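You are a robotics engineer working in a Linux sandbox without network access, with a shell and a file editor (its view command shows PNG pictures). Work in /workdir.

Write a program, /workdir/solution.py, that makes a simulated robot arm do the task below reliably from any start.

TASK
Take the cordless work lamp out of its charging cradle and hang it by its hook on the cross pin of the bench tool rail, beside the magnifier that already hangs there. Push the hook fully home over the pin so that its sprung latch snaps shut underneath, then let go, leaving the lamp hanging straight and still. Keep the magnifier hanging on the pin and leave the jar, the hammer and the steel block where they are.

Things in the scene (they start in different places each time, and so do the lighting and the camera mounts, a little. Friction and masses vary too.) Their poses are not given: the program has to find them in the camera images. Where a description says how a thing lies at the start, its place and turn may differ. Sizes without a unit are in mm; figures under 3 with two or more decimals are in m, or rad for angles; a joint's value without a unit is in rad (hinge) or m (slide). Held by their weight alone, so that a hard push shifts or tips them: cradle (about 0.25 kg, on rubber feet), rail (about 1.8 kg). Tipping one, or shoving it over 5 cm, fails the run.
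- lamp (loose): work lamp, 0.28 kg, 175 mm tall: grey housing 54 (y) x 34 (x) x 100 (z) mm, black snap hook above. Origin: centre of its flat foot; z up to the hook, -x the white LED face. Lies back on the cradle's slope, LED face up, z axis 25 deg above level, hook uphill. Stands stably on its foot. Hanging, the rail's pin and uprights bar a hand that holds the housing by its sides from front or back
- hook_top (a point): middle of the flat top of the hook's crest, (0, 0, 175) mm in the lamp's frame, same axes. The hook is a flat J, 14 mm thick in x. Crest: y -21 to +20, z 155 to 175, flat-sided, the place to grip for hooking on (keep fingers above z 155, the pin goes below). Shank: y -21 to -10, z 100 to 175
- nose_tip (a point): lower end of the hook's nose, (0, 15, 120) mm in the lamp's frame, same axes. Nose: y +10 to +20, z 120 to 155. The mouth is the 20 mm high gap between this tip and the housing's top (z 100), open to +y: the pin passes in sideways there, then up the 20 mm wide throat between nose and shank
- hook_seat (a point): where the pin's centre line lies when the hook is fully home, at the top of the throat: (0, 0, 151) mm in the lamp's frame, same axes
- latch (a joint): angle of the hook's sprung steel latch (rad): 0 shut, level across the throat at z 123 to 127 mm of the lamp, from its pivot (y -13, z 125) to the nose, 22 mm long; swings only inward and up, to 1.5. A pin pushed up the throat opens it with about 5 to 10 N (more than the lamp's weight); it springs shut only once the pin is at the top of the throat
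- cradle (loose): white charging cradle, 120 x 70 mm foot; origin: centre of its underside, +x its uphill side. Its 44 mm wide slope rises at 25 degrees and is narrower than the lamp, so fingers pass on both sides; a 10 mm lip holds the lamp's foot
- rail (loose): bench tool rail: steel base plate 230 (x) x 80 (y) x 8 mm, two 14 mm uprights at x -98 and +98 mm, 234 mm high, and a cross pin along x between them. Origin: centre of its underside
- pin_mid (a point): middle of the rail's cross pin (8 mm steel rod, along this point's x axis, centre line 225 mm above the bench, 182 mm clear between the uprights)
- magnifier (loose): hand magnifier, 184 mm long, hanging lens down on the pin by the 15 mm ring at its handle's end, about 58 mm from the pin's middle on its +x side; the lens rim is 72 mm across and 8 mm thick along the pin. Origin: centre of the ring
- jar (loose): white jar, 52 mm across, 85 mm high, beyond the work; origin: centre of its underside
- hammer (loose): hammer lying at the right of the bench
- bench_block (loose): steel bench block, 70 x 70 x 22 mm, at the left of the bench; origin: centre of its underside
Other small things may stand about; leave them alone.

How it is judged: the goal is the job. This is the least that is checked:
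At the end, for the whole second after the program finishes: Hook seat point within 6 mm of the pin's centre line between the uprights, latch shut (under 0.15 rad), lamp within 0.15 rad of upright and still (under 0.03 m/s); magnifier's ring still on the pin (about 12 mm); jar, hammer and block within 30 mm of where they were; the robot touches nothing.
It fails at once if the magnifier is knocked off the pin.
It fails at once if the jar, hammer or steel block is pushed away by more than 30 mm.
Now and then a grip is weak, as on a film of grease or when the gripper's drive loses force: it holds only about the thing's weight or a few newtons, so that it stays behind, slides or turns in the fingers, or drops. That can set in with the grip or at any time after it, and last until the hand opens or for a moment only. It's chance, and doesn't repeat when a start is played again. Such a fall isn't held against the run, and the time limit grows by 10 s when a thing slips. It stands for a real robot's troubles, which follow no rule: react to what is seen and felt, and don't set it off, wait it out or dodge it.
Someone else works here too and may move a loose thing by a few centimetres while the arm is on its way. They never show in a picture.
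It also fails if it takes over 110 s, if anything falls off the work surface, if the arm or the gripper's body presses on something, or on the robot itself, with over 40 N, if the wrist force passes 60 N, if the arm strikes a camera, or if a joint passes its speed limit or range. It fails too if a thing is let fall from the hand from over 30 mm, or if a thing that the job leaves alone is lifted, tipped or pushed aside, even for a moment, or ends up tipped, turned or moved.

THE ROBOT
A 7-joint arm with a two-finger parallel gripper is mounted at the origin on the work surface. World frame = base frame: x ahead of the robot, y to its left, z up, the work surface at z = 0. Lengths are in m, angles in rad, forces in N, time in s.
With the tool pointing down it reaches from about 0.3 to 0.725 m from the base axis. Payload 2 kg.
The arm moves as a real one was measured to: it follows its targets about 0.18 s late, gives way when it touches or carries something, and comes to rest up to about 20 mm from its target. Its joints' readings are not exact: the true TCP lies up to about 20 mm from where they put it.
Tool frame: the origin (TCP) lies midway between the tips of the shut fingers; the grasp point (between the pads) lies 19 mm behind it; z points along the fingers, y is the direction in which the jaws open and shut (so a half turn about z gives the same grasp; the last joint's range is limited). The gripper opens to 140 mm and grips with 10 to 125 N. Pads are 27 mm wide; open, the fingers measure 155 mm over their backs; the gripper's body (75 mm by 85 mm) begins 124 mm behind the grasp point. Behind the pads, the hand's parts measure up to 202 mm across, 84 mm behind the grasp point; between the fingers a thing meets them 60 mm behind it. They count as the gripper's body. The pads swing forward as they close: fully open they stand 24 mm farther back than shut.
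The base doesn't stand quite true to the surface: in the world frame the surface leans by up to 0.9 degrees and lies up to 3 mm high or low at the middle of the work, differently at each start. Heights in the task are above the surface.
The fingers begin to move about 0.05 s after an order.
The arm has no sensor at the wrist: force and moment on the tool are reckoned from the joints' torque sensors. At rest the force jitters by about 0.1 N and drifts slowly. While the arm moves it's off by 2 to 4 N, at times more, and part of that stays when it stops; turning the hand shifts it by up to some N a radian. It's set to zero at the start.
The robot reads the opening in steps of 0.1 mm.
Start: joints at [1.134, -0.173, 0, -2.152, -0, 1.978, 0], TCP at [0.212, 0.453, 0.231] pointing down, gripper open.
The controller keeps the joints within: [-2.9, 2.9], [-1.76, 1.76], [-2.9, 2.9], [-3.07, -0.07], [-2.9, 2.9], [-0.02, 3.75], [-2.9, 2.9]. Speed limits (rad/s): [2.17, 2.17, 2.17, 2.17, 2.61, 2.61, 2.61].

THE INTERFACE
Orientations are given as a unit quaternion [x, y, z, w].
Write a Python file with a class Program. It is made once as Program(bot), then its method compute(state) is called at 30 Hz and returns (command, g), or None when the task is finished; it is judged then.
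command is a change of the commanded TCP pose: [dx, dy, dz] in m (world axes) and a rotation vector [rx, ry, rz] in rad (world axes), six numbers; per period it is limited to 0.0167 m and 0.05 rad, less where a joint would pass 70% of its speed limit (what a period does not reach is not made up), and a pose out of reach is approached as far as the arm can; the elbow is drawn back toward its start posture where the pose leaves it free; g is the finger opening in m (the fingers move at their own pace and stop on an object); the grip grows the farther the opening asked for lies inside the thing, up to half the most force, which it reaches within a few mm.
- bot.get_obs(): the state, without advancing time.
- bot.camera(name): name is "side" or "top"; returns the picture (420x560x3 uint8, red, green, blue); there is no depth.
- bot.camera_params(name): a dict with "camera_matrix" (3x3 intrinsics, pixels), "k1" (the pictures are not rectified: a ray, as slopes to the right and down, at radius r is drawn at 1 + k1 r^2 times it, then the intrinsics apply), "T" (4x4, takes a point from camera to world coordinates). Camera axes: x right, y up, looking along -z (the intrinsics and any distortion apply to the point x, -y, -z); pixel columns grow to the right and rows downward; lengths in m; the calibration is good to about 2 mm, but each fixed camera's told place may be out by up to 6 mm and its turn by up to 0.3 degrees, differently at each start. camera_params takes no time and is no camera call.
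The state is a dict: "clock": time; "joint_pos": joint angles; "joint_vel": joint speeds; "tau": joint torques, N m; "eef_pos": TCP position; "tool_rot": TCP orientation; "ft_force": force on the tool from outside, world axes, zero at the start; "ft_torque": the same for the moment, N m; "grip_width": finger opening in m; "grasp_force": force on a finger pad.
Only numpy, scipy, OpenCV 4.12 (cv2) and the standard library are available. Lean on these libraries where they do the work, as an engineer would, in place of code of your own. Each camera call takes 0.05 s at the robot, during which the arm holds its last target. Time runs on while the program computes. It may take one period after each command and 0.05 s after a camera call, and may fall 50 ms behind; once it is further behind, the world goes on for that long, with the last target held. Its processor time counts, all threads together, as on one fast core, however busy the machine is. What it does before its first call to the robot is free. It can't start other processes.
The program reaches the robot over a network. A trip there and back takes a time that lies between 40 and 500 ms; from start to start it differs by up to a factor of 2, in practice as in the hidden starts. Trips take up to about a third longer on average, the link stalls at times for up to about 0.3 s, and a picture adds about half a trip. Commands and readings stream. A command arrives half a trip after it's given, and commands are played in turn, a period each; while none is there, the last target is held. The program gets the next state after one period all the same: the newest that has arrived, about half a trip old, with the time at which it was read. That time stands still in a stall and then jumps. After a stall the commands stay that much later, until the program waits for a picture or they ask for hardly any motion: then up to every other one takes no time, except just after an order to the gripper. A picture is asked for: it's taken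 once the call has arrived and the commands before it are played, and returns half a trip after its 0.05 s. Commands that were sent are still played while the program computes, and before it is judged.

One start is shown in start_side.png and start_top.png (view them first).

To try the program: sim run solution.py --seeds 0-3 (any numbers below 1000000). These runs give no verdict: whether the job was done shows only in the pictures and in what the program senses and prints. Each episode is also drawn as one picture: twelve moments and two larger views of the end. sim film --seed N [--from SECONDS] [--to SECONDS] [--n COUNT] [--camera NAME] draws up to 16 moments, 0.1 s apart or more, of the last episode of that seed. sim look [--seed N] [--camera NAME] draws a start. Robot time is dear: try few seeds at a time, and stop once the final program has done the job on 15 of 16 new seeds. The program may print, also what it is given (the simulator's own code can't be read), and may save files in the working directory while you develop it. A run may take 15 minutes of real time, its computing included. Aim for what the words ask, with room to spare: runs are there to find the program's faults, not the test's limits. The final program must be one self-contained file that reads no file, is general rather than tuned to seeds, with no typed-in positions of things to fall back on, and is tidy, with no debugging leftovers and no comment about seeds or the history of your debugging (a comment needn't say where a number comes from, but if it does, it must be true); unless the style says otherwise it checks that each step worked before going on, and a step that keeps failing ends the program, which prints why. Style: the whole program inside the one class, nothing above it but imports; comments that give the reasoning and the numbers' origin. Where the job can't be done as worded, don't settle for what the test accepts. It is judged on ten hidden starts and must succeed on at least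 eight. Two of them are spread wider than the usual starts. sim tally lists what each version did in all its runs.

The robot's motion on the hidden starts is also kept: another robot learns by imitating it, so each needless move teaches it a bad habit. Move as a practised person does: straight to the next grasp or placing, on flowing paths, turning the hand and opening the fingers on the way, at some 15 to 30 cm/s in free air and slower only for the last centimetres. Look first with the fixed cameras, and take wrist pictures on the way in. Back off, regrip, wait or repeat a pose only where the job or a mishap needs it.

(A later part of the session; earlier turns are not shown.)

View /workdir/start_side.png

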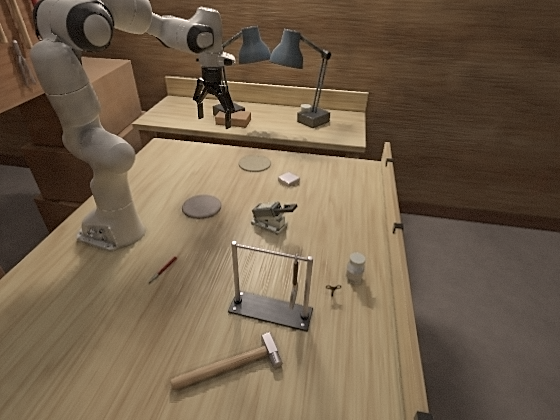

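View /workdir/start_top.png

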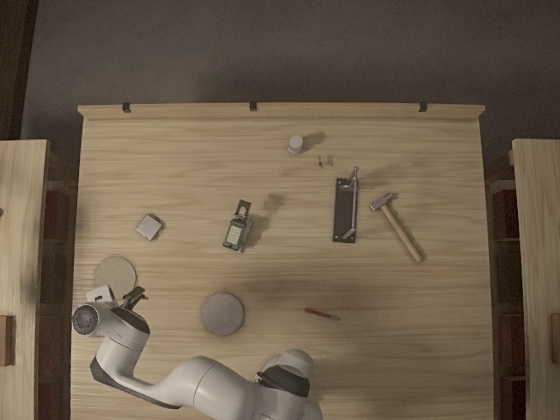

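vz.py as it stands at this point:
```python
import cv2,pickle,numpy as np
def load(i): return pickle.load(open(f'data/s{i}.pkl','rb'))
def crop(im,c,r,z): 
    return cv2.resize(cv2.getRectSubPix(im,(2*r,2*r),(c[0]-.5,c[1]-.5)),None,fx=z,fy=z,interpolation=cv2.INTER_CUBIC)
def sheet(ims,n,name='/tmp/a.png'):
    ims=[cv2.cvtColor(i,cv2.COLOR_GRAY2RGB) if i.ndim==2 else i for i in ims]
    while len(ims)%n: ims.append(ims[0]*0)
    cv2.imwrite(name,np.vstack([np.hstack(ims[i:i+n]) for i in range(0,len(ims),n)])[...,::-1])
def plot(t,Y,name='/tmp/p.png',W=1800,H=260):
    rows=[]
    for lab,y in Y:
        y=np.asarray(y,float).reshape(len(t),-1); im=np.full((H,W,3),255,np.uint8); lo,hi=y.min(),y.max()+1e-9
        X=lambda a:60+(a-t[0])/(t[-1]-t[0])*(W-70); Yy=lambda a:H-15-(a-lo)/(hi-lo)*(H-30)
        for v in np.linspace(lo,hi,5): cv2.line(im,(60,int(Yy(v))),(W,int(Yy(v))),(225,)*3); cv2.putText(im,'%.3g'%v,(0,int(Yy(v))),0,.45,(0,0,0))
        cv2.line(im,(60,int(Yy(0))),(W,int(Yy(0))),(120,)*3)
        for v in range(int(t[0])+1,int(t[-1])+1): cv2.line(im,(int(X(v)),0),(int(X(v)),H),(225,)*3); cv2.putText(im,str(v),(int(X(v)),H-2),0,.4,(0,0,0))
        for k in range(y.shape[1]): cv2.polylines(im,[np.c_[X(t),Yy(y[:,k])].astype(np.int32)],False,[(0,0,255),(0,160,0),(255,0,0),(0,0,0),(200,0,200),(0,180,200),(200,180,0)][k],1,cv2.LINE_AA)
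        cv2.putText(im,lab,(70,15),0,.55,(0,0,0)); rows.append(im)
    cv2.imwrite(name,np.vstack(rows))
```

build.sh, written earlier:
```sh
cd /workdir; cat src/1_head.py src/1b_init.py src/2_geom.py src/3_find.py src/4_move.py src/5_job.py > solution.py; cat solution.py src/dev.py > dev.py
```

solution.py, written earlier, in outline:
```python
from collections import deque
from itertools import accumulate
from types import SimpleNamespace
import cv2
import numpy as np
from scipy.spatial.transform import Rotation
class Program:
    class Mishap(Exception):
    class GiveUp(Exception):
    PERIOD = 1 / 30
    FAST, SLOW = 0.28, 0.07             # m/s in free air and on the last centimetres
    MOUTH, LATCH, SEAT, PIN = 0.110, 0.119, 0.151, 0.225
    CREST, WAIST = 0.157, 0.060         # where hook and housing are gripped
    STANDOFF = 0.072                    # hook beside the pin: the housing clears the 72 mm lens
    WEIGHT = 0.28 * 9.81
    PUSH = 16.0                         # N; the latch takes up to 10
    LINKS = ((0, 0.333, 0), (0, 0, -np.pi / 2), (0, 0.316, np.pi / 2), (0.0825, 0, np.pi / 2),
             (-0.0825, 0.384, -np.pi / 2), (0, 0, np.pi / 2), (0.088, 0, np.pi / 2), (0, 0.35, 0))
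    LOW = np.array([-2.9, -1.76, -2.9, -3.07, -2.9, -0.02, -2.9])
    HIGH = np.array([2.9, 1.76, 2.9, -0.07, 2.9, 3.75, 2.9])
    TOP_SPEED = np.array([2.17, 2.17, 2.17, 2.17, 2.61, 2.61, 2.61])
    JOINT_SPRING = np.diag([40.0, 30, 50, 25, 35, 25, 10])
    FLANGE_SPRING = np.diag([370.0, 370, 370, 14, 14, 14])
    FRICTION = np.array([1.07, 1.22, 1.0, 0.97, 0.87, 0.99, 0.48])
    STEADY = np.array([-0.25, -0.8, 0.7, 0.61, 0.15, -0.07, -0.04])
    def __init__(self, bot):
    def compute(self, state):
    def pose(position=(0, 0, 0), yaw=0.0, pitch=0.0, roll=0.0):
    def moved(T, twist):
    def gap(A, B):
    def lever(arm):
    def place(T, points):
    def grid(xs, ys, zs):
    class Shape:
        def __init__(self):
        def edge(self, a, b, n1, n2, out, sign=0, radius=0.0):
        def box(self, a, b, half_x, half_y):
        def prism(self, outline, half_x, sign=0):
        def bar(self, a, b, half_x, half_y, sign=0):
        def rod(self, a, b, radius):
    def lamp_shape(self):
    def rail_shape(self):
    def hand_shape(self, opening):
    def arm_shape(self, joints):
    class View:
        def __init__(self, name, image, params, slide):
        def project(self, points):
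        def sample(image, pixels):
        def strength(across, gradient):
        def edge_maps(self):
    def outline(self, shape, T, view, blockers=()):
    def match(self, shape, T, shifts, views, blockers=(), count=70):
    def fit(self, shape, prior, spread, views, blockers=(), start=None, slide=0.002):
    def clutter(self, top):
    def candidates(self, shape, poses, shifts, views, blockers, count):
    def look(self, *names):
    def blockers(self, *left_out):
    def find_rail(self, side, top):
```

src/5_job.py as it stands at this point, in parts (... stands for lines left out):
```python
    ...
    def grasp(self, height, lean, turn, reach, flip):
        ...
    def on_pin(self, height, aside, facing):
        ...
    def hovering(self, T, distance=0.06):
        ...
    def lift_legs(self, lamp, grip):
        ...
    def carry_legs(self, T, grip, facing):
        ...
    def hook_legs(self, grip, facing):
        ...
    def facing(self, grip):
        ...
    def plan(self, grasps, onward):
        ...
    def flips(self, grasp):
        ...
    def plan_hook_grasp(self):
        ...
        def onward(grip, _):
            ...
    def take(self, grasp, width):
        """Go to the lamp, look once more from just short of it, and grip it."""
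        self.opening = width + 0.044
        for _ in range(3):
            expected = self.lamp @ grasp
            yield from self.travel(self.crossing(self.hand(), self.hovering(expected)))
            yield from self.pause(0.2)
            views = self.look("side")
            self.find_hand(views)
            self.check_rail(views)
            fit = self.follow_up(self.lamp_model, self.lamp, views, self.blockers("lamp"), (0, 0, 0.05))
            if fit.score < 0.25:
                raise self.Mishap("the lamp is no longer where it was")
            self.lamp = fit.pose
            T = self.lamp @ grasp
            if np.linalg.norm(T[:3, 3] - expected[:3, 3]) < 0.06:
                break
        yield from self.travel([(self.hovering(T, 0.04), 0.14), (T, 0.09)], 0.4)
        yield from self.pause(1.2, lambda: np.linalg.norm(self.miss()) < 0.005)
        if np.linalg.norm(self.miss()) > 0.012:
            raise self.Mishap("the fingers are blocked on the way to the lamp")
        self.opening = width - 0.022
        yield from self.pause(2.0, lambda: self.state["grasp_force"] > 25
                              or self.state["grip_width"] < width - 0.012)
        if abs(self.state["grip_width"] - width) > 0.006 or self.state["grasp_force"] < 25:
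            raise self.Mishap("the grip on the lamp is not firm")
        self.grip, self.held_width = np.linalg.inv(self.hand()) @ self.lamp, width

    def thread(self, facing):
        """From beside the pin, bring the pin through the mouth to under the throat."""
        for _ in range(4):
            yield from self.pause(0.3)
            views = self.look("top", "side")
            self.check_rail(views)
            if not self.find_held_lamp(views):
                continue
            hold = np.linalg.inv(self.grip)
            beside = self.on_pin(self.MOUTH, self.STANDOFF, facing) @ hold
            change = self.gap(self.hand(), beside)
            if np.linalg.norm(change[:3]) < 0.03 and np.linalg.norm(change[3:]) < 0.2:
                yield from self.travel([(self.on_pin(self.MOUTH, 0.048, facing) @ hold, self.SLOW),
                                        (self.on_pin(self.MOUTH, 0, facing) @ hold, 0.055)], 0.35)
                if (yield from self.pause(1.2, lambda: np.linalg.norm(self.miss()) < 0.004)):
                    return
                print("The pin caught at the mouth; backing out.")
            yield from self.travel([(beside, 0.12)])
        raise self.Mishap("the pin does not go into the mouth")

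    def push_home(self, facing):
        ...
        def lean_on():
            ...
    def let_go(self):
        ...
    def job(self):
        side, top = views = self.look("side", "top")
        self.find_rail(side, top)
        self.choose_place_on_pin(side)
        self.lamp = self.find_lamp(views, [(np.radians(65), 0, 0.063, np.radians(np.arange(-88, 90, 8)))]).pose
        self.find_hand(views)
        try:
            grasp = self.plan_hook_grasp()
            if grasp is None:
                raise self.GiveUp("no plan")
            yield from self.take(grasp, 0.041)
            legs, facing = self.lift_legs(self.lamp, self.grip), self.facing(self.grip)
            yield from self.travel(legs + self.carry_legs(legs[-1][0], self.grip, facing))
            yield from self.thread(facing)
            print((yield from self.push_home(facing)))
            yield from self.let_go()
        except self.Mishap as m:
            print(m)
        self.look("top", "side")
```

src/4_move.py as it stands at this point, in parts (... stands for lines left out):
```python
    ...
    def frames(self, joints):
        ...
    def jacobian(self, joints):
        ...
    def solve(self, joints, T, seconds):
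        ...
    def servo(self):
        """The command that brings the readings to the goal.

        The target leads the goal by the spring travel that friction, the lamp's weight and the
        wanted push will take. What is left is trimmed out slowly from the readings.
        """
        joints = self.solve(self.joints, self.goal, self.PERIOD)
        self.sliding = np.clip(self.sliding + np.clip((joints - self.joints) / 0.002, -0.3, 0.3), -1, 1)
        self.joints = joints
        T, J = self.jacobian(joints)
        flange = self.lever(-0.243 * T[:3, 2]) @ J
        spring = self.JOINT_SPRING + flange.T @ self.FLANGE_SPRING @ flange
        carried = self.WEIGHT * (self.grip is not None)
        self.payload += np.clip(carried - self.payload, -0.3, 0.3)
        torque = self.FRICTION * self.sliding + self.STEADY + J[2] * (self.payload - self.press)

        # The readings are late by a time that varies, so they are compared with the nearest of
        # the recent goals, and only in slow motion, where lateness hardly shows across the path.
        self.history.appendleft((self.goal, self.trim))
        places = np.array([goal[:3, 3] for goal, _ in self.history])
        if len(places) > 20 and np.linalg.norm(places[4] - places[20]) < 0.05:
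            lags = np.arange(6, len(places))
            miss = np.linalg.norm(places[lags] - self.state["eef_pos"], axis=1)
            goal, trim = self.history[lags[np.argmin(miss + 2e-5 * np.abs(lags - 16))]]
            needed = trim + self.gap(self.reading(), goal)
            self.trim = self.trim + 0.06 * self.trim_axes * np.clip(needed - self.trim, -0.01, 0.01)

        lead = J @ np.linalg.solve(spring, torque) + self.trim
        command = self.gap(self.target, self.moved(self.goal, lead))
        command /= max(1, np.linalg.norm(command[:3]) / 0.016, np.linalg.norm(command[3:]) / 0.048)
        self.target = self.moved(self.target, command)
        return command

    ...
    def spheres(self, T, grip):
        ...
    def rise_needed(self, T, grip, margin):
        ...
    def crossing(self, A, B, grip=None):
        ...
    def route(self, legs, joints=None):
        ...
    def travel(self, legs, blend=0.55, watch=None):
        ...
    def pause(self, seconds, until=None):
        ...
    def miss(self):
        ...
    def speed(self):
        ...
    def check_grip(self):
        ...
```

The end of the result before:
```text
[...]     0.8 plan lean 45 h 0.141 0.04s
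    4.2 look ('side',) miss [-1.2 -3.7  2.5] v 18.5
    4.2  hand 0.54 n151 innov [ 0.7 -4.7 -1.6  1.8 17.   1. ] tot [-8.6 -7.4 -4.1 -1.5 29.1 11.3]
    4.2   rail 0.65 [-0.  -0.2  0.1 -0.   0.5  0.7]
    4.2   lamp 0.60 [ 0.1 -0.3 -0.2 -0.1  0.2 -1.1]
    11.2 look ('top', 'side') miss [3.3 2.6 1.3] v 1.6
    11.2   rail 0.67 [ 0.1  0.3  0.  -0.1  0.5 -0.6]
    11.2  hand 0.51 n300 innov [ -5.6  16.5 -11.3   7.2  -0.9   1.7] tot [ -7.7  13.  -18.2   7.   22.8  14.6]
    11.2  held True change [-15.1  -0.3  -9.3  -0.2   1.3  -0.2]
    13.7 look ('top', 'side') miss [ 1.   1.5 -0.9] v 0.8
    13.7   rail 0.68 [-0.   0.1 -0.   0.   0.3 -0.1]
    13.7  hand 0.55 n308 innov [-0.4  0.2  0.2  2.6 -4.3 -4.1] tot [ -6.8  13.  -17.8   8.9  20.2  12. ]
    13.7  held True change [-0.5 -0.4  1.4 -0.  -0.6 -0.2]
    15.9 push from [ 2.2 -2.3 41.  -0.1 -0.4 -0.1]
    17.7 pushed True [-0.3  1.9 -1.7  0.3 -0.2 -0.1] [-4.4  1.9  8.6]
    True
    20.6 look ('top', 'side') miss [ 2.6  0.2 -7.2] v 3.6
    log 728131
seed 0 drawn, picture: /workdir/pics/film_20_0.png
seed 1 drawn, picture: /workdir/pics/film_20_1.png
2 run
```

```bash
cd /workdir; cat > show.py <<'E'
import sys
from vz import *
import solution
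P=solution.Program;pr=P.__new__(P);pr.lamp_model,pr.rail_model=pr.lamp_shape(),pr.rail_shape()
def draw(view,items,c,r,z,bl=(),gam=.7,dots=True):
    c=np.round(view.project(np.array(c)))
    im=crop((255*(view.image/255.)**gam).astype(np.uint8),c,r,z)
    for k,(sh,T) in enumerate(items if dots else []):
        for p in pr.outline(sh,T,view,list(bl)+[i for i in items if i[0] is not sh])[1]:
            cv2.circle(im,tuple(((p-c+r+.5)*z*16-8).astype(int)),14,[(0,255,0),(255,0,255),(0,200,255)][k%3],-1,cv2.LINE_AA,4)
    return im
def getlog(k): return pickle.load(open(f'data/run_{k}.pkl','rb'))
if __name__=='__main__':
  ims=[];Y=[]
  for k in sys.argv[1:]:
    L,pics,cams,slide=getlog(k)
    for p in pics[1:]:
        st=p['state'];it=[({'hand':pr.hand_shape(st['grip_width']),'rail':pr.rail_model,'lamp':pr.lamp_model}[n],T) for n,T in dict(p['items']).items()]
        c=dict(p['items']).get('lamp');c=st['eef_pos']-(0,0,.08) if c is None else pr.place(c,(0,0,.13))
        for n,im in p['img'].items(): ims.append(draw(P.View(n,im,cams[n],slide*(n=='top')),it,c,48,5,[(pr.arm_shape(st['joint_pos']),np.eye(4))]))
    t=np.arange(len(L))/30
    plot(t,[('goal-meas',np.clip([(l['goal'][:3,3]-l['st']['eef_pos'])*1e3 for l in L],-15,15)),('trim',[l['trim'][:3]*1e3 for l in L]),('rel',np.clip([np.zeros(3) if l['rel'] is None else l['rel'][:3]-(0,0,41*(l['press']==0)) for l in L],-15,15)),('F',[l['st']['ft_force'] for l in L]),('w,f',[(l['st']['grip_width']*1e3,l['st']['grasp_force'],l['g']*1e3) for l in L])],f'/tmp/p{k}.png',H=200)
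  sheet(ims,4)
  cv2.imwrite('/tmp/p.png',np.vstack([cv2.imread(f'/tmp/p{k}.png') for k in sys.argv[1:3]]))
E
python3 show.py 701506 728131
```

View /tmp/a.png

View /tmp/p.png

View /workdir/pics/film_20_1.png

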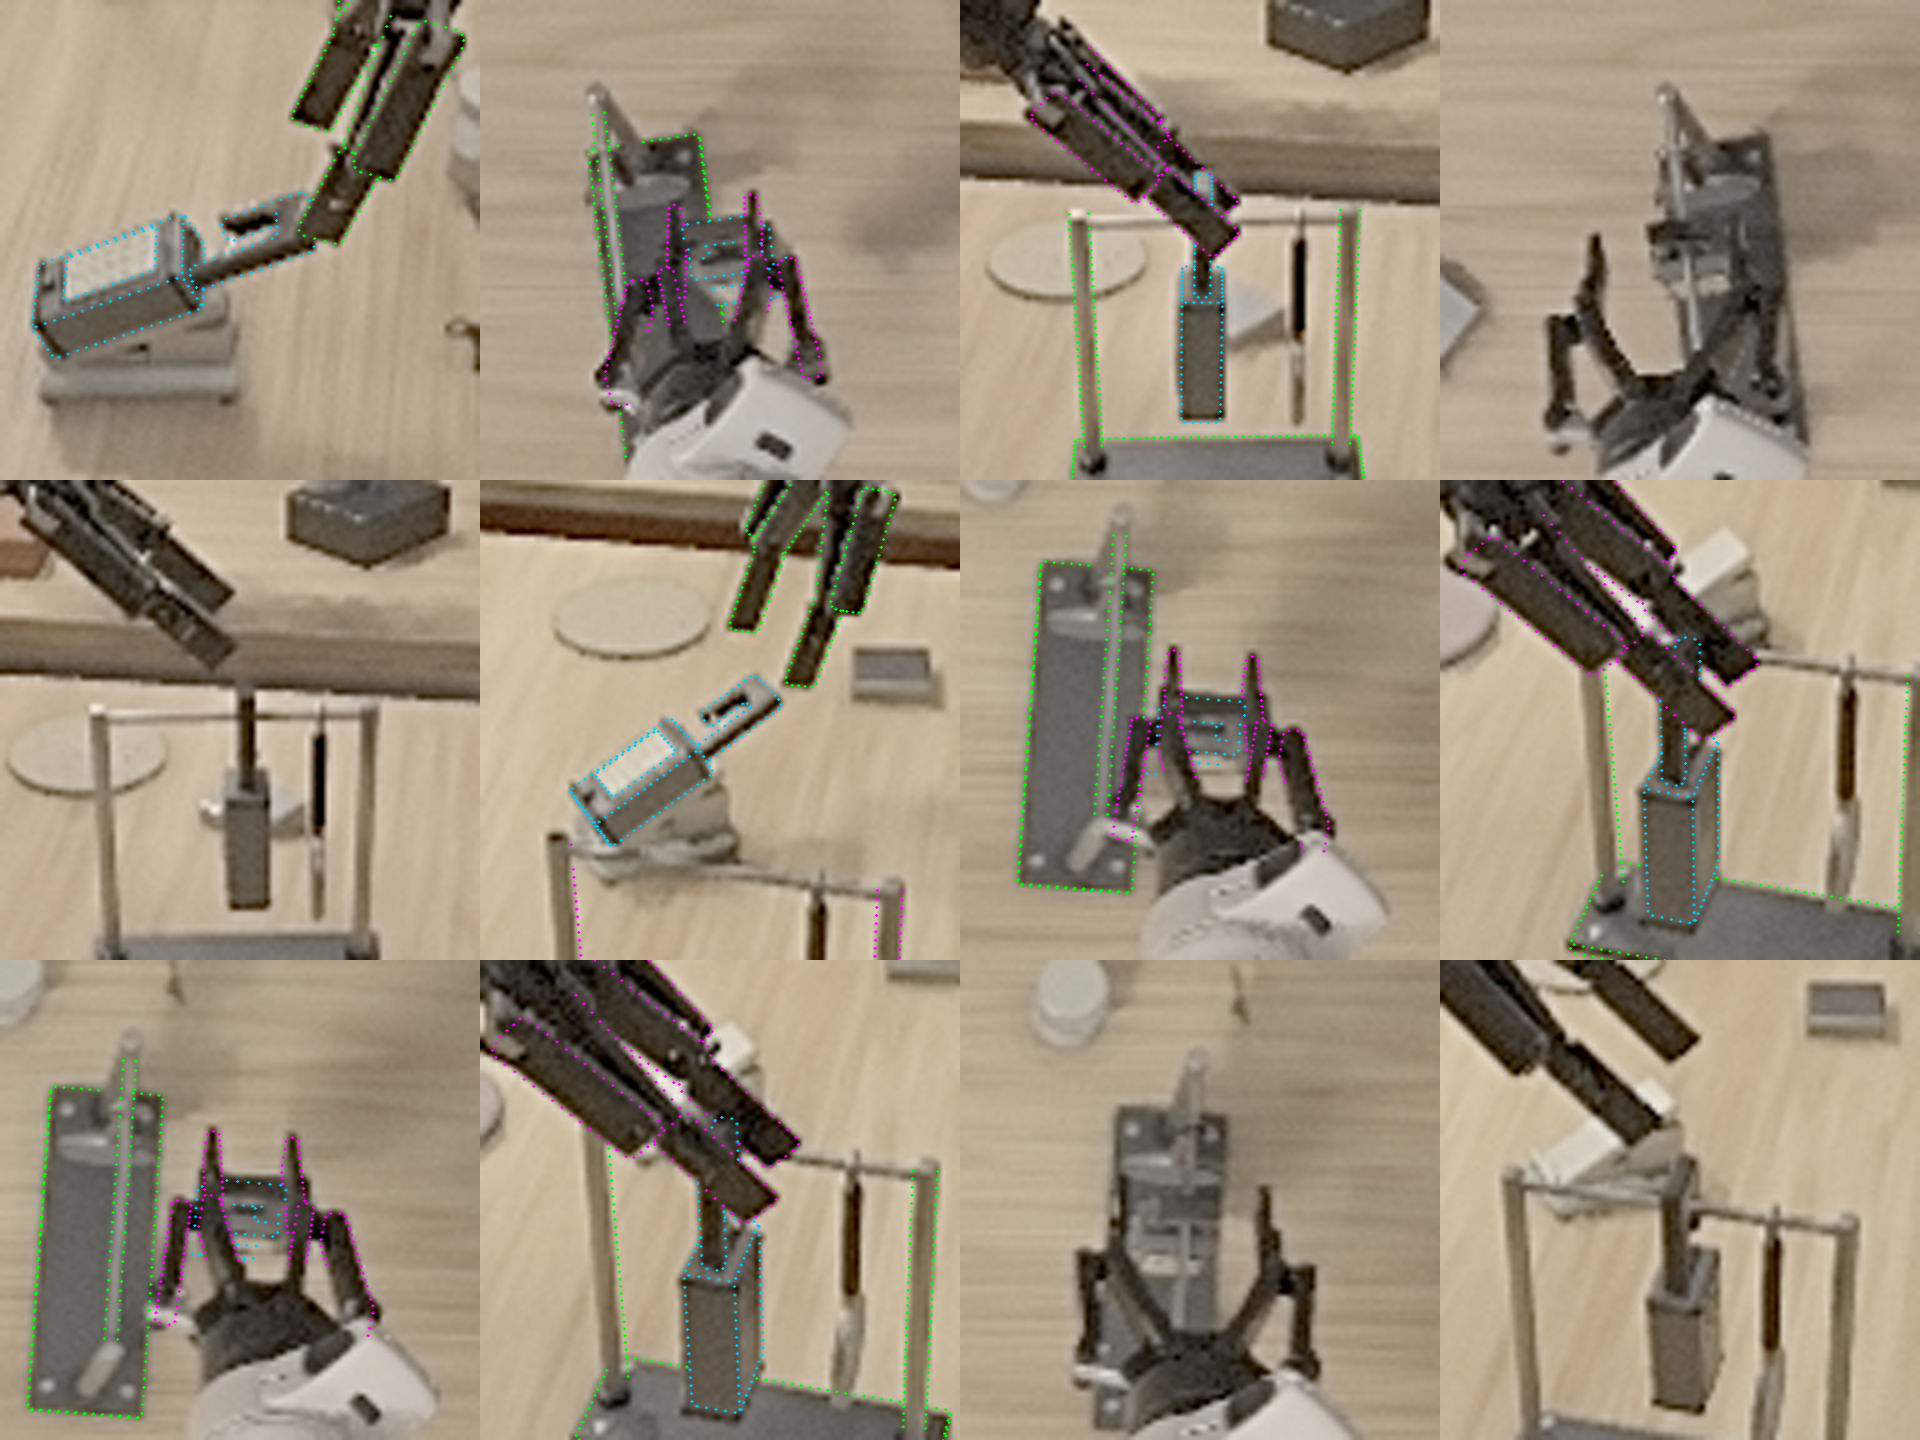

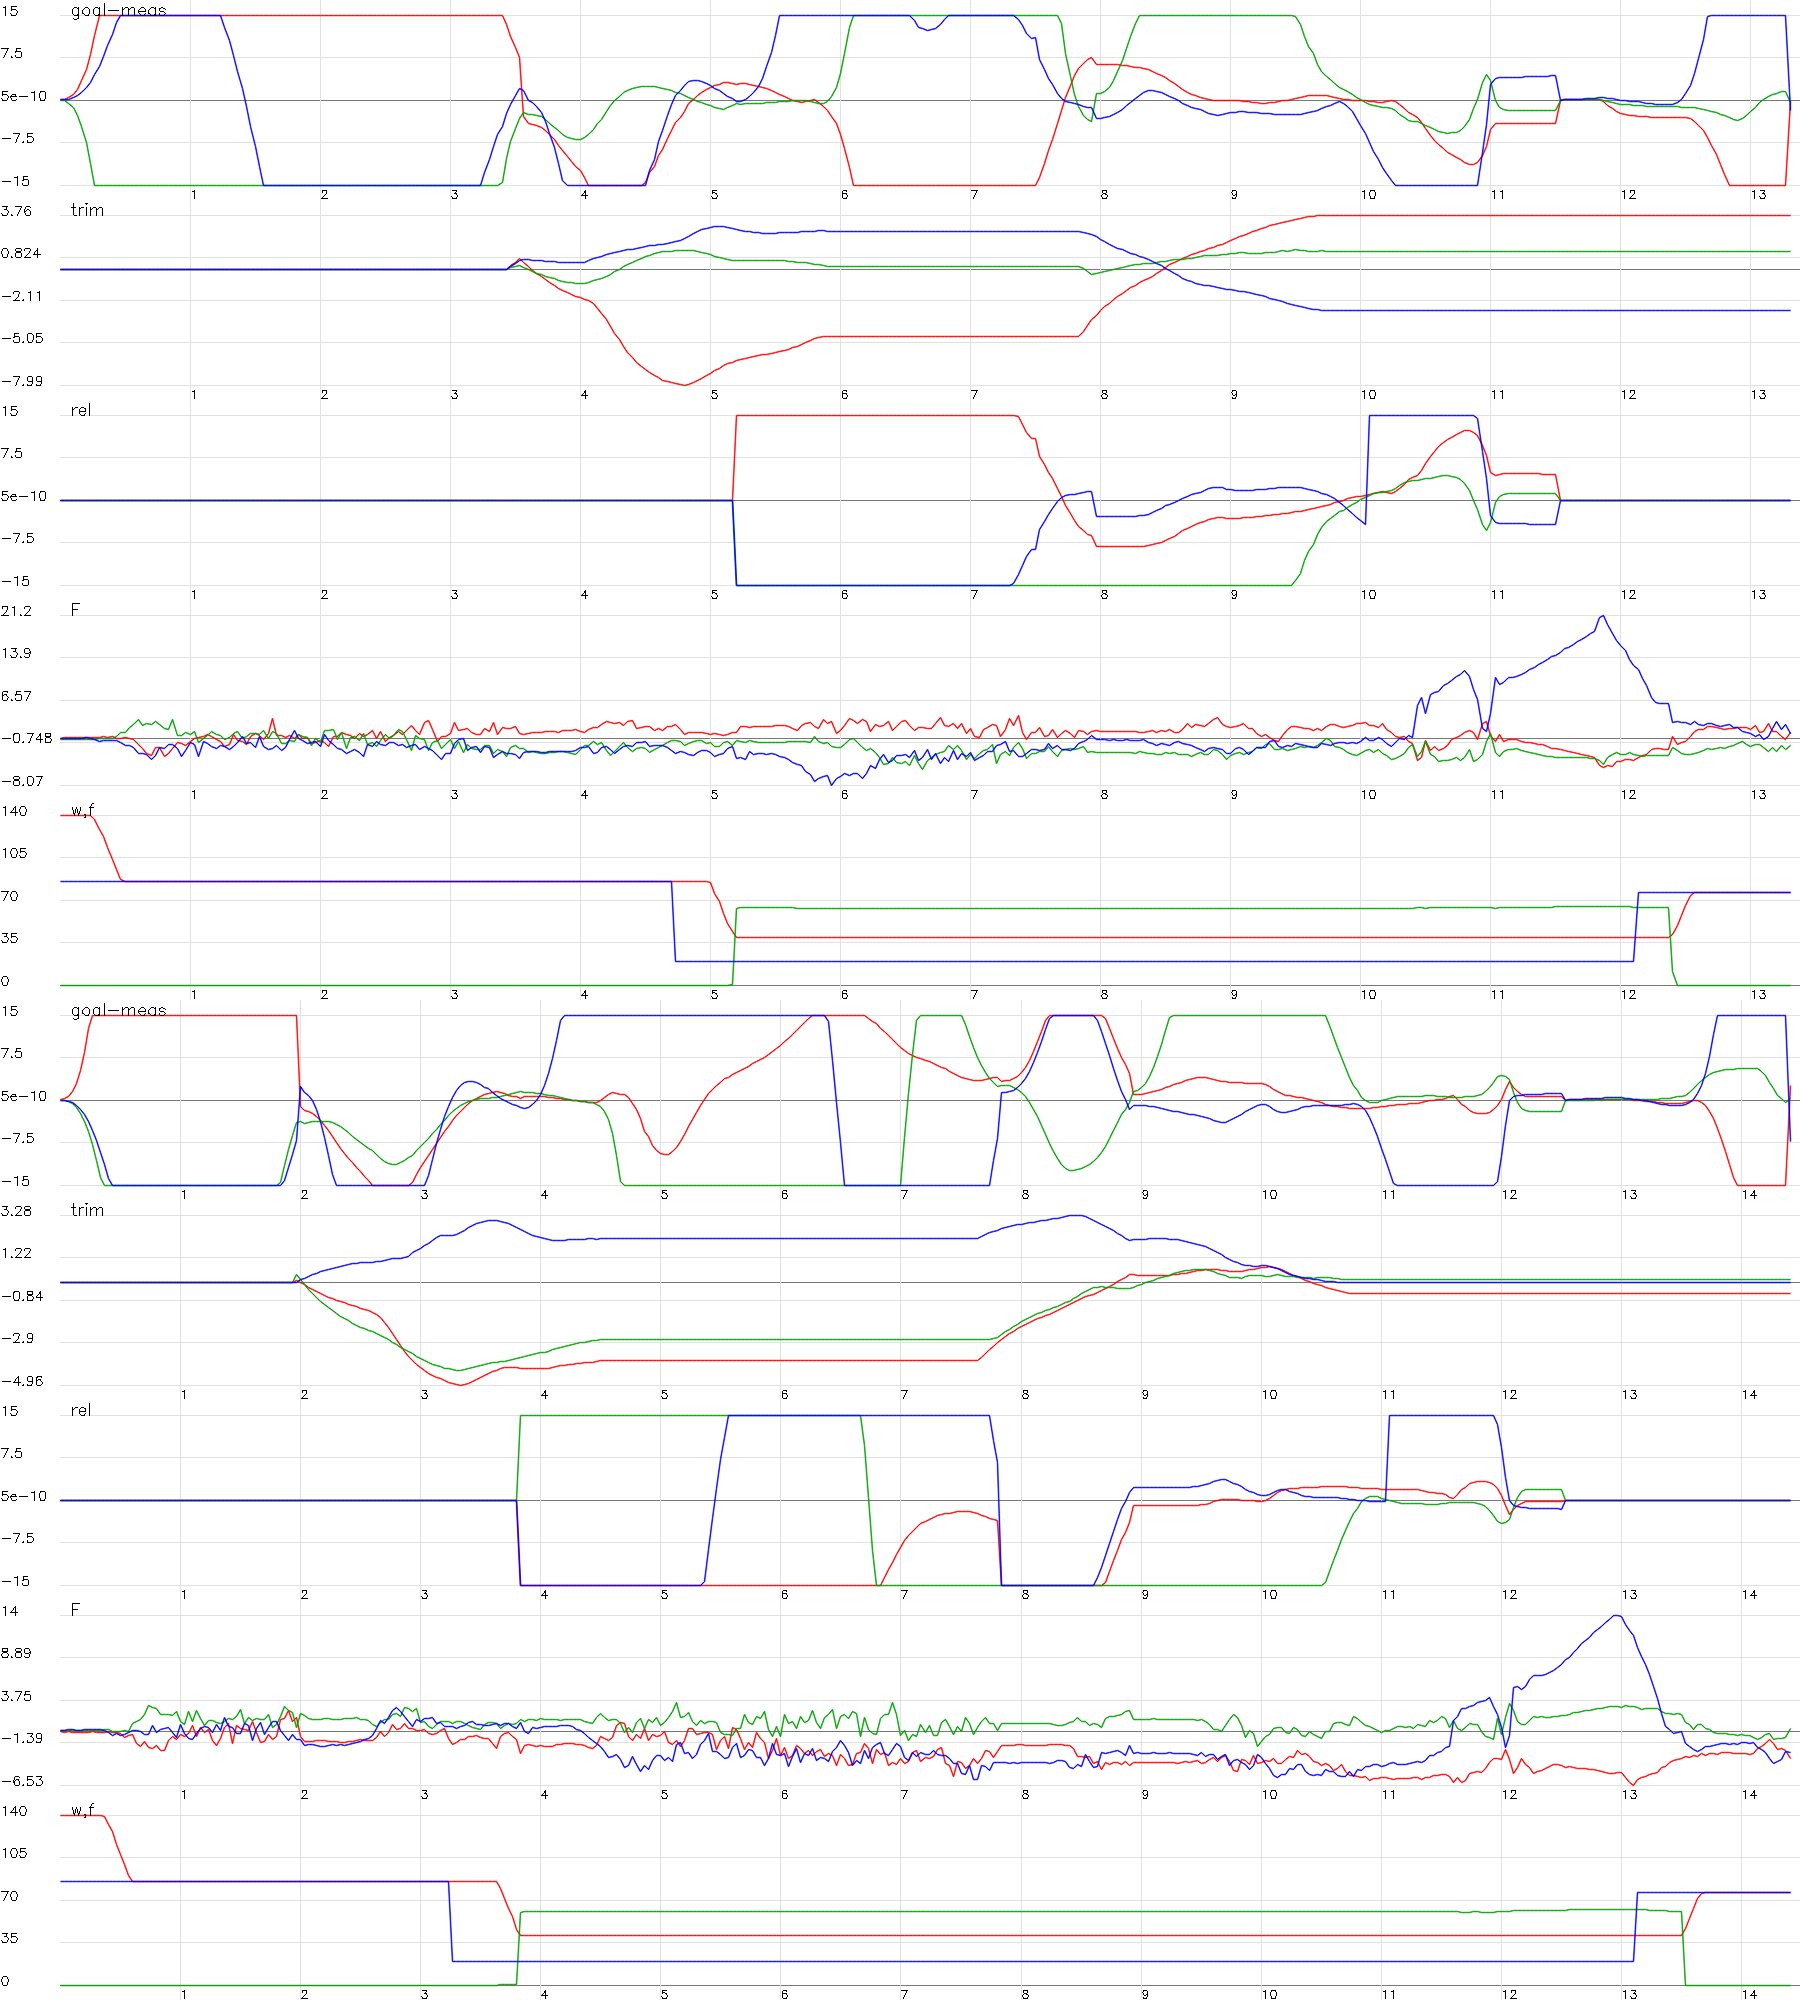

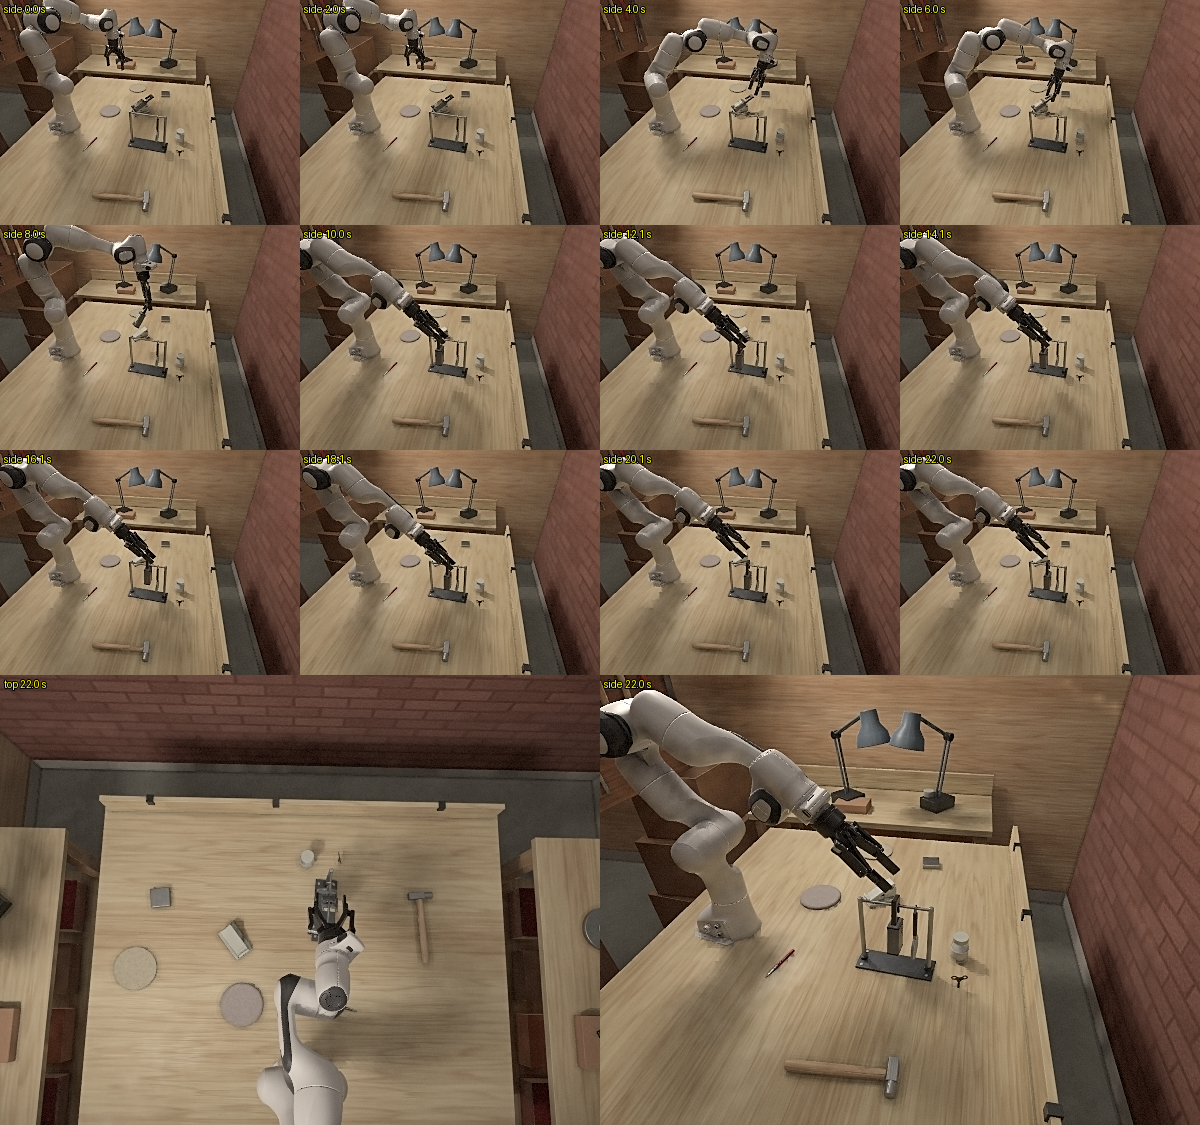

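```bash
cd /workdir; python3 - <<'E'
import re
s=open('src/5_job.py').read()
s=s.replace("yield from self.pause(0.2)\n            views","yield from self.pause(0.4)\n            views").replace("yield from self.pause(0.3)\n            views","yield from self.pause(0.4)\n            views")
s=s.replace('''        self.look("top", "side")
''','''        self.look("top", "side")
        for _ in range(5): self.look("side")
''').replace('views = self.look("side")','views = self.look("top", "side")[1:]')
open('src/5_job.py','w').write(s)
s=open('src/4_move.py').read()
s=s.replace('''-0.01, 0.01)
''','''-0.01, 0.01)
        else:
            self.trim = 0.98 * self.trim
''')
open('src/4_move.py','w').write(s)
E
sh build.sh; sim run dev.py --seeds 2-9 | grep -v "  rail 0\|drawn"
```

```text
seed 2: ran (23.97 s, 1.58 s of it while the program computed)
  peaks (forces smoothed over 0.04 s; joint_speed as a share of its limit): {'wrist_N': 14.38, 'joint_speed': 0.53}
  printed:
    0.7 look ('side', 'top') miss [-0.  0. -0.] v 0.7
    0.7  rail [571.9 325.3   4.7 -18.   -0.4  -0.1]
    0.7  lamp 0.66 n327 [ 499.8 -243.3   41.4  -15.5   65.2    1. ] hang_at 0.0
    0.7  hand 0.60 n157 innov [-2.2 -4.  -1.4 -8.7  4.2  8.6] tot [-2.2 -4.  -1.4 -8.7  4.2  8.6]
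    0.7 plan lean 55 h 0.144 0.08s
    6.8 look ('top', 'side') miss [-3.7 -0.8  1.7] v 1.6
    6.8  hand 0.53 n90 innov [ 6.1 10.5  0.8  3.5 -8.1  7.9] tot [ 5.6 11.6 -1.   7.4  0.2 14.5]
    6.8   lamp 0.59 [-0.1 -0.  -0.   0.1 -0.   0.2]
    13.3 look ('top', 'side') miss [ 1.9 -1.7  1. ] v 2.1
    13.3  hand 0.45 n334 innov [-0.3 -1.4 -7.  -5.4  2.5 -6.5] tot [ -1.1   4.7 -11.5 -13.6   6.7   2.2]
    13.3  held True change [ 2.2 -2.   3.7 -0.   0.4 -0.8]
    15.5 push from [ 0.9 -3.4 41.8  0.  -0.2 -0.4]
    17.6 pushed False [ 0.8 -1.3 -6.9  0.2  0.1 -0.1] [ 0.4 -2.3 11.1]
    False
    20.4 look ('top', 'side') miss [ 1.7 -3.4 -4.5] v 2.7
    20.8 look ('side',) miss [ 1.7 -3.4 -4.5] v 4.3
    21.2 look ('side',) miss [ 1.7 -3.4 -4.5] v 5.6
    21.7 look ('side',) miss [ 1.7 -3.4 -4.5] v 5.8
    22.1 look ('side',) miss [ 1.7 -3.4 -4.5] v 7.1
    22.5 look ('side',) miss [ 1.7 -3.4 -4.5] v 1.0
    log 700550
seed 3: ran (22.33 s, 1.71 s of it while the program computed)
  peaks (forces smoothed over 0.04 s; joint_speed as a share of its limit): {'wrist_N': 16.72, 'joint_speed': 0.49}
  printed:
    0.7 look ('side', 'top') miss [-0.  0. -0.] v 0.7
    0.7  rail [ 431.9 -216.6   -1.   -14.2   -0.7   -0.1]
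    0.7  lamp 0.61 n315 [372.5 206.7  38.5  31.4  64.8  -0.2] hang_at 0.0
    0.7  hand 0.57 n157 innov [ -4.4  -5.6  -7.1 -13.4   6.1   7. ] tot [ -4.4  -5.6  -7.1 -13.4   6.1   7. ]
    0.7 plan lean 35 h 0.138 0.25s
    5.0 look ('top', 'side') miss [-3.5 -5.  -0.1] v 1.3
    5.0  hand 0.58 n152 innov [ 0.9  2.6  2.1  6.9 14.1  6.5] tot [-4.4 -0.2 -3.8  1.  26.8 11.6]
    5.0   lamp 0.59 [ 0.1  0.2  0.1  0.  -0.1  0.7]
    12.4 look ('top', 'side') miss [1.6 1.1 1.3] v 2.6
    12.4  hand 0.48 n327 innov [ 1.5 -3.   5.6 -8.7 -1.7  0.5] tot [ 6.   2.2 -2.7 -0.7 15.5 15.4]
    12.4  held True change [ 1.8 -0.5  2.  -0.  -0.  -0.1]
    14.5 push from [-0.6 -3.2 41.5 -0.1 -0.1 -0.2]
    16.3 pushed True [ 2.  -2.2  0.6  0.1 -0.3 -0.4] [-1.3 -2.4 12. ]
    True
    18.9 look ('top', 'side') miss [ 4.   0.8 -5.9] v 1.7
    19.3 look ('side',) miss [ 4.   0.8 -5.9] v 1.7
    19.7 look ('side',) miss [ 4.   0.8 -5.9] v 2.7
    20.1 look ('side',) miss [ 4.   0.8 -5.9] v 1.8
    20.5 look ('side',) miss [ 4.   0.8 -5.9] v 1.5
    20.9 look ('side',) miss [ 4.   0.8 -5.9] v 1.6
    log 706347
seed 4: ran (24.47 s, 1.38 s of it while the program computed)
  peaks (forces smoothed over 0.04 s; joint_speed as a share of its limit): {'wrist_N': 13.4, 'joint_speed': 0.53}
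  printed:
    0.9 look ('side', 'top') miss [0. 0. 0.] v 2.2
    0.9  rail [483.9 314.2  -2.  -13.1   0.2  -0.3]
    0.9  lamp 0.56 n327 [ 536.2 -115.3   40.6   -3.1   65.6   -0.9] hang_at 0.0
    0.9  hand 0.50 n156 innov [-11.5  -6.9  -2.6  -9.8   6.6  13.5] tot [-11.5  -6.9  -2.6  -9.8   6.6  13.5]
    0.9 plan lean 55 h 0.144 0.08s
    6.8 look ('top', 'side') miss [-3.8 -2.7  1.7] v 2.7
    6.8  hand 0.55 n98 innov [ 1.1  5.7 -2.8  4.8 14.6  9.8] tot [-5.8  8.  -6.1 11.7 25.8 20.8]
    6.8   lamp 0.63 [ 0.1  0.1  0.  -0.   0.1  0. ]
    13.3 look ('top', 'side') miss [ 2.2 -0.8  1.3] v 1.5
    13.3  hand 0.37 n333 innov [-0.9  4.1 -6.5 -0.4  2.3 -0.5] tot [ -7.6   0.1 -11.8 -13.3  20.    7.2]
    13.3  held True change [-3.1 -1.2  0.5 -0.1  1.7 -0.7]
    15.5 push from [-0.1 -3.3 40.8  0.  -0.2 -0. ]
    17.3 pushed True [-0.6 -0.3 -2.2  0.5  0.1  0.4] [-0.   2.3  7. ]
    True
    20.3 look ('top', 'side') miss [ 2.3 -1.6 -6. ] v 1.5
    20.8 look ('side',) miss [ 2.3 -1.7 -6. ] v 2.9
    21.4 look ('side',) miss [ 2.3 -1.6 -6. ] v 0.6
    21.9 look ('side',) miss [ 2.3 -1.6 -6. ] v 3.5
    22.5 look ('side',) miss [ 2.3 -1.7 -6. ] v 4.1
    23.0 look ('side',) miss [ 2.3 -1.6 -6. ] v 0.3
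    log 701669
seed 5: ran (20.57 s, 1.45 s of it while the program computed)
  peaks (forces smoothed over 0.04 s; joint_speed as a share of its limit): {'wrist_N': 14.74, 'joint_speed': 0.46}
  printed:
    0.6 look ('side', 'top') miss [-0. -0. -0.] v 2.0
    0.6  rail [ 532.4 -124.2   -1.1  -18.3   -0.1    0.5]
    0.6  lamp 0.62 n333 [406.2 130.3  44.6  -5.9  65.1   0.9] hang_at 0.0
    0.6  hand 0.62 n156 innov [-12.5  -7.    1.2  -7.2   6.2  17.4] tot [-12.5  -7.    1.2  -7.2   6.2  17.4]
    0.6 plan lean 45 h 0.141 0.04s
    5.0 look ('top', 'side') miss [-2.8 -1.3  1.3] v 2.8
    5.0  hand 0.63 n101 innov [ 0.4  1.2  0.5  1.5  8.8 -3.8] tot [-9.3  2.1  1.6  6.6 19.5 11.7]
    5.0   lamp 0.53 [-0.2 -0.1  0.   0.  -0.   0.2]
    11.2 look ('top', 'side') miss [1.2 0.9 5.3] v 0.8
    11.2  hand 0.49 n336 innov [-3.6  2.8 -5.   2.6 -0.7 -5.2] tot [-6.4  3.6 -7.3  8.3 15.3  6.1]
    11.2  held True change [-4.  -0.4  1.   0.  -0.  -0.4]
    13.2 push from [-0.8 -3.  40.5 -0.1  0.5 -0.1]
    15.0 pushed True [-2.3  1.  -3.6  0.3  0.1 -0.1] [-2.8 -0.7 11. ]
    True
    17.4 look ('top', 'side') miss [ 0.9 -2.  -9.4] v 1.6
    17.8 look ('side',) miss [ 0.9 -2.  -9.4] v 1.8
    18.1 look ('side',) miss [ 0.9 -2.  -9.4] v 1.1
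    18.5 look ('side',) miss [ 0.9 -2.  -9.4] v 0.5
    18.8 look ('side',) miss [ 0.9 -2.  -9.4] v 1.6
    19.2 look ('side',) miss [ 0.9 -2.  -9.4] v 2.2
    log 707949
seed 6: ran (24.53 s, 1.32 s of it while the program computed)
  peaks (forces smoothed over 0.04 s; joint_speed as a share of its limit): {'wrist_N': 13.11, 'joint_speed': 0.51}
  printed:
    0.9 look ('side', 'top') miss [0. 0. 0.] v 1.8
    0.9  rail [561.  236.2   7.9  -7.    0.2  -0.1]
    0.9  lamp 0.59 n348 [ 438.2 -269.6   52.6    7.8   64.8   -1.1] hang_at 0.0
    0.9  hand 0.55 n156 innov [-6.2 -3.4 -1.8 -9.4  5.4  6.6] tot [-6.2 -3.4 -1.8 -9.4  5.4  6.6]
    0.9 plan lean 45 h 0.141 0.04s
    6.6 look ('top', 'side') miss [-4.2 -2.2  0.5] v 1.6
    6.6  hand 0.65 n117 innov [ 3.1 15.2 -3.2  9.  13.7 16.7] tot [-0.8 17.4 -4.9 13.6 22.8 21.2]
    6.6   lamp 0.61 [-0.1  0.1 -0.  -0.  -0.  -0.4]
    12.8 look ('top', 'side') miss [ 2.2 -0.3  3.4] v 2.2
    12.8  hand 0.37 n298 innov [  0.6 -10.9   1.2  -0.3  -3.8  -8.6] tot [ -4.2  -0.3  -7.3 -10.9  18.5   5.9]
    12.8  held True change [ 7.8 -0.6 -2.2 -0.   1.5  0.2]
    15.2 push from [ 0.1 -2.6 40.   0.1 -0.  -0. ]
    17.2 pushed True [ 0.7 -1.7 -2.9  0.1  0.4  0.5] [ 4.  -1.7 11.1]
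    True
    20.5 look ('top', 'side') miss [ 1.3 -0.4 -6.6] v 3.0
    21.0 look ('side',) miss [ 1.3 -0.4 -6.6] v 3.9
    21.5 look ('side',) miss [ 1.3 -0.4 -6.6] v 2.6
    22.1 look ('side',) miss [ 1.3 -0.4 -6.6] v 1.8
    22.6 look ('side',) miss [ 1.3 -0.4 -6.6] v 2.3
    23.1 look ('side',) miss [ 1.3 -0.4 -6.6] v 1.0
    log 711638
seed 7: ran (22.52 s, 1.52 s of it while the program computed)
  peaks (forces smoothed over 0.04 s; joint_speed as a share of its limit): {'wrist_N': 17.88, 'joint_speed': 0.5}
  printed:
    0.7 look ('side', 'top') miss [-0. -0. -0.] v 2.6
    0.7  rail [ 576.9 -261.6    1.5   13.1   -0.3    0.4]
    0.7  lamp 0.54 n339 [415.4 167.3  46.4 -33.1  65.    1.2] hang_at 0.0
    0.7  hand 0.53 n158 innov [-14.7  -5.9  -1.2  -8.6   4.1  12.6] tot [-14.7  -5.9  -1.2  -8.6   4.1  12.6]
    0.7 plan lean 45 h 0.141 0.04s
    5.3 look ('top', 'side') miss [-2.1 -0.7  1.9] v 3.8
    5.3  hand 0.62 n130 innov [ 1.1  7.6 -0.1  2.2 -5.   3.5] tot [-11.    9.4  -0.6   5.7   4.2  15.7]
    5.3   lamp 0.40 [ 0.1 -0.1 -0.1  0.1  0.  -0.4]
    12.4 look ('top', 'side') miss [0.3 2.2 4.1] v 3.3
    12.4  hand 0.46 n305 innov [ 0.  -1.8 -0.9  7.5 -3.3 -2.8] tot [-2.   9.4 -1.6 13.3 -5.7 15.1]
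    12.4  held True change [ 0.4  0.2 -3.2  0.1 -0.6  0.1]
    14.5 push from [ 0.  -3.5 41.4 -0.  -0.   0.1]
    16.3 pushed True [-3.9 -2.6 -3.2 -0.4 -0.  -0.2] [-2.  -1.6 10.5]
    True
    19.0 look ('top', 'side') miss [ 2.6 -1.2 -8.9] v 2.1
    19.4 look ('side',) miss [ 2.6 -1.2 -8.9] v 2.8
    19.8 look ('side',) miss [ 2.6 -1.2 -8.9] v 0.2
    20.3 look ('side',) miss [ 2.6 -1.2 -8.9] v 4.2
    20.7 look ('side',) miss [ 2.6 -1.2 -8.9] v 3.1
    21.1 look ('side',) miss [ 2.6 -1.2 -8.9] v 2.4
    log 688100
seed 8: ran (20.97 s, 1.43 s of it while the program computed)
  peaks (forces smoothed over 0.04 s; joint_speed as a share of its limit): {'wrist_N': 15.19, 'joint_speed': 0.5}
  printed:
    0.6 look ('side', 'top') miss [0. 0. 0.] v 1.1
    0.6  rail [527.7 197.5  -4.8  -5.3   0.3  -0.1]
    0.6  lamp 0.57 n343 [ 375.1 -203.7   40.6  -13.8   65.3    0.6] hang_at 0.0
    0.6  hand 0.56 n153 innov [-10.7  -8.   -4.8 -12.8   5.5  11.2] tot [-10.7  -8.   -4.8 -12.8   5.5  11.2]
    0.6 plan lean 45 h 0.141 0.04s
    6.1 look ('top', 'side') miss [-4.4  0.6  3.6] v 3.4
    6.1  hand 0.48 n89 innov [ 4.7  5.5 -0.2  2.1 -6.   5.2] tot [-2.2  6.1 -4.   9.3  5.5 14. ]
    6.1   lamp 0.55 [-0.1 -0.   0.  -0.   0.1  0.4]
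    11.4 look ('top', 'side') miss [3.1 0.9 2.5] v 2.7
    11.4  hand 0.38 n316 innov [-0.1 -3.7 -3.9  2.2  2.7 -7.2] tot [ -7.1  -3.  -11.1  -3.6  11.8   3. ]
    11.4  held True change [-0.1 -0.7  0.2 -0.3  1.6  0.2]
    13.5 push from [-0.2 -2.6 40.6 -0.1  0.1 -0.2]
    15.3 pushed True [ 0.3  0.1 -2.1  0.2  0.1  0.2] [-2.5  3.8  7.3]
    True
    17.9 look ('top', 'side') miss [ 1.9 -0.8 -6.3] v 0.4
    18.2 look ('side',) miss [ 1.9 -0.8 -6.3] v 2.0
    18.6 look ('side',) miss [ 1.9 -0.8 -6.3] v 0.9
    18.9 look ('side',) miss [ 1.9 -0.8 -6.3] v 1.1
    19.2 look ('side',) miss [ 1.9 -0.8 -6.3] v 1.8
    19.6 look ('side',) miss [ 1.9 -0.8 -6.3] v 0.9
    log 730459
seed 9: ran (22.67 s, 1.32 s of it while the program computed)
  peaks (forces smoothed over 0.04 s; joint_speed as a share of its limit): {'wrist_N': 14.35, 'joint_speed': 0.5}
  printed:
    0.8 look ('side', 'top') miss [-0.  0.  0.] v 1.9
    0.8  rail [ 517.2 -204.6    0.1   16.7    0.5   -0.4]
    0.8  lamp 0.54 n338 [423.1 172.9  41.4 -13.8  65.9  -0.7] hang_at -0.001999999999999884
    0.8  hand 0.55 n156 innov [-14.2  -6.7  -0.3  -8.7   5.8  16.2] tot [-14.2  -6.7  -0.3  -8.7   5.8  16.2]
    0.8 plan lean 45 h 0.141 0.04s
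    5.3 look ('top', 'side') miss [-3.2 -1.9  2.8] v 0.6
    5.3  hand 0.49 n109 innov [-0.8 -0.9 -0.7  2.6  5.6  0.6] tot [-12.6   0.7  -0.6   7.1  16.8  15.2]
    5.3   lamp 0.48 [-0.4 -0.1 -0.   0.1  0.1 -0.5]
    12.2 look ('top', 'side') miss [ 1.5 -0.4 -0.1] v 1.5
    12.2  hand 0.51 n301 innov [-0.7  9.7 -5.1  7.6 -5.1 -2. ] tot [-4.7 13.4 -7.  13.2  3.  17.6]
    12.2  held True change [ 0.3  0.5  2.1  0.  -0.5 -0.1]
    14.2 push from [-1.8 -2.9 41.4 -0.1 -0.  -0. ]
    16.0 pushed False [-4.7 -0.4 -6.6 -0.1  0.5  0. ] [ 0.9 -2.7  7.1]
    False
    18.8 look ('top', 'side') miss [ 0.6 -1.2 -9. ] v 1.8
    19.3 look ('side',) miss [ 0.6 -1.2 -9. ] v 2.5
    19.8 look ('side',) miss [ 0.6 -1.2 -9. ] v 1.3
    20.3 look ('side',) miss [ 0.6 -1.2 -9. ] v 2.2
    20.8 look ('side',) miss [ 0.6 -1.2 -9. ] v 3.7
    21.2 look ('side',) miss [ 0.6 -1.2 -9. ] v 1.1
    log 701980
8 run
```

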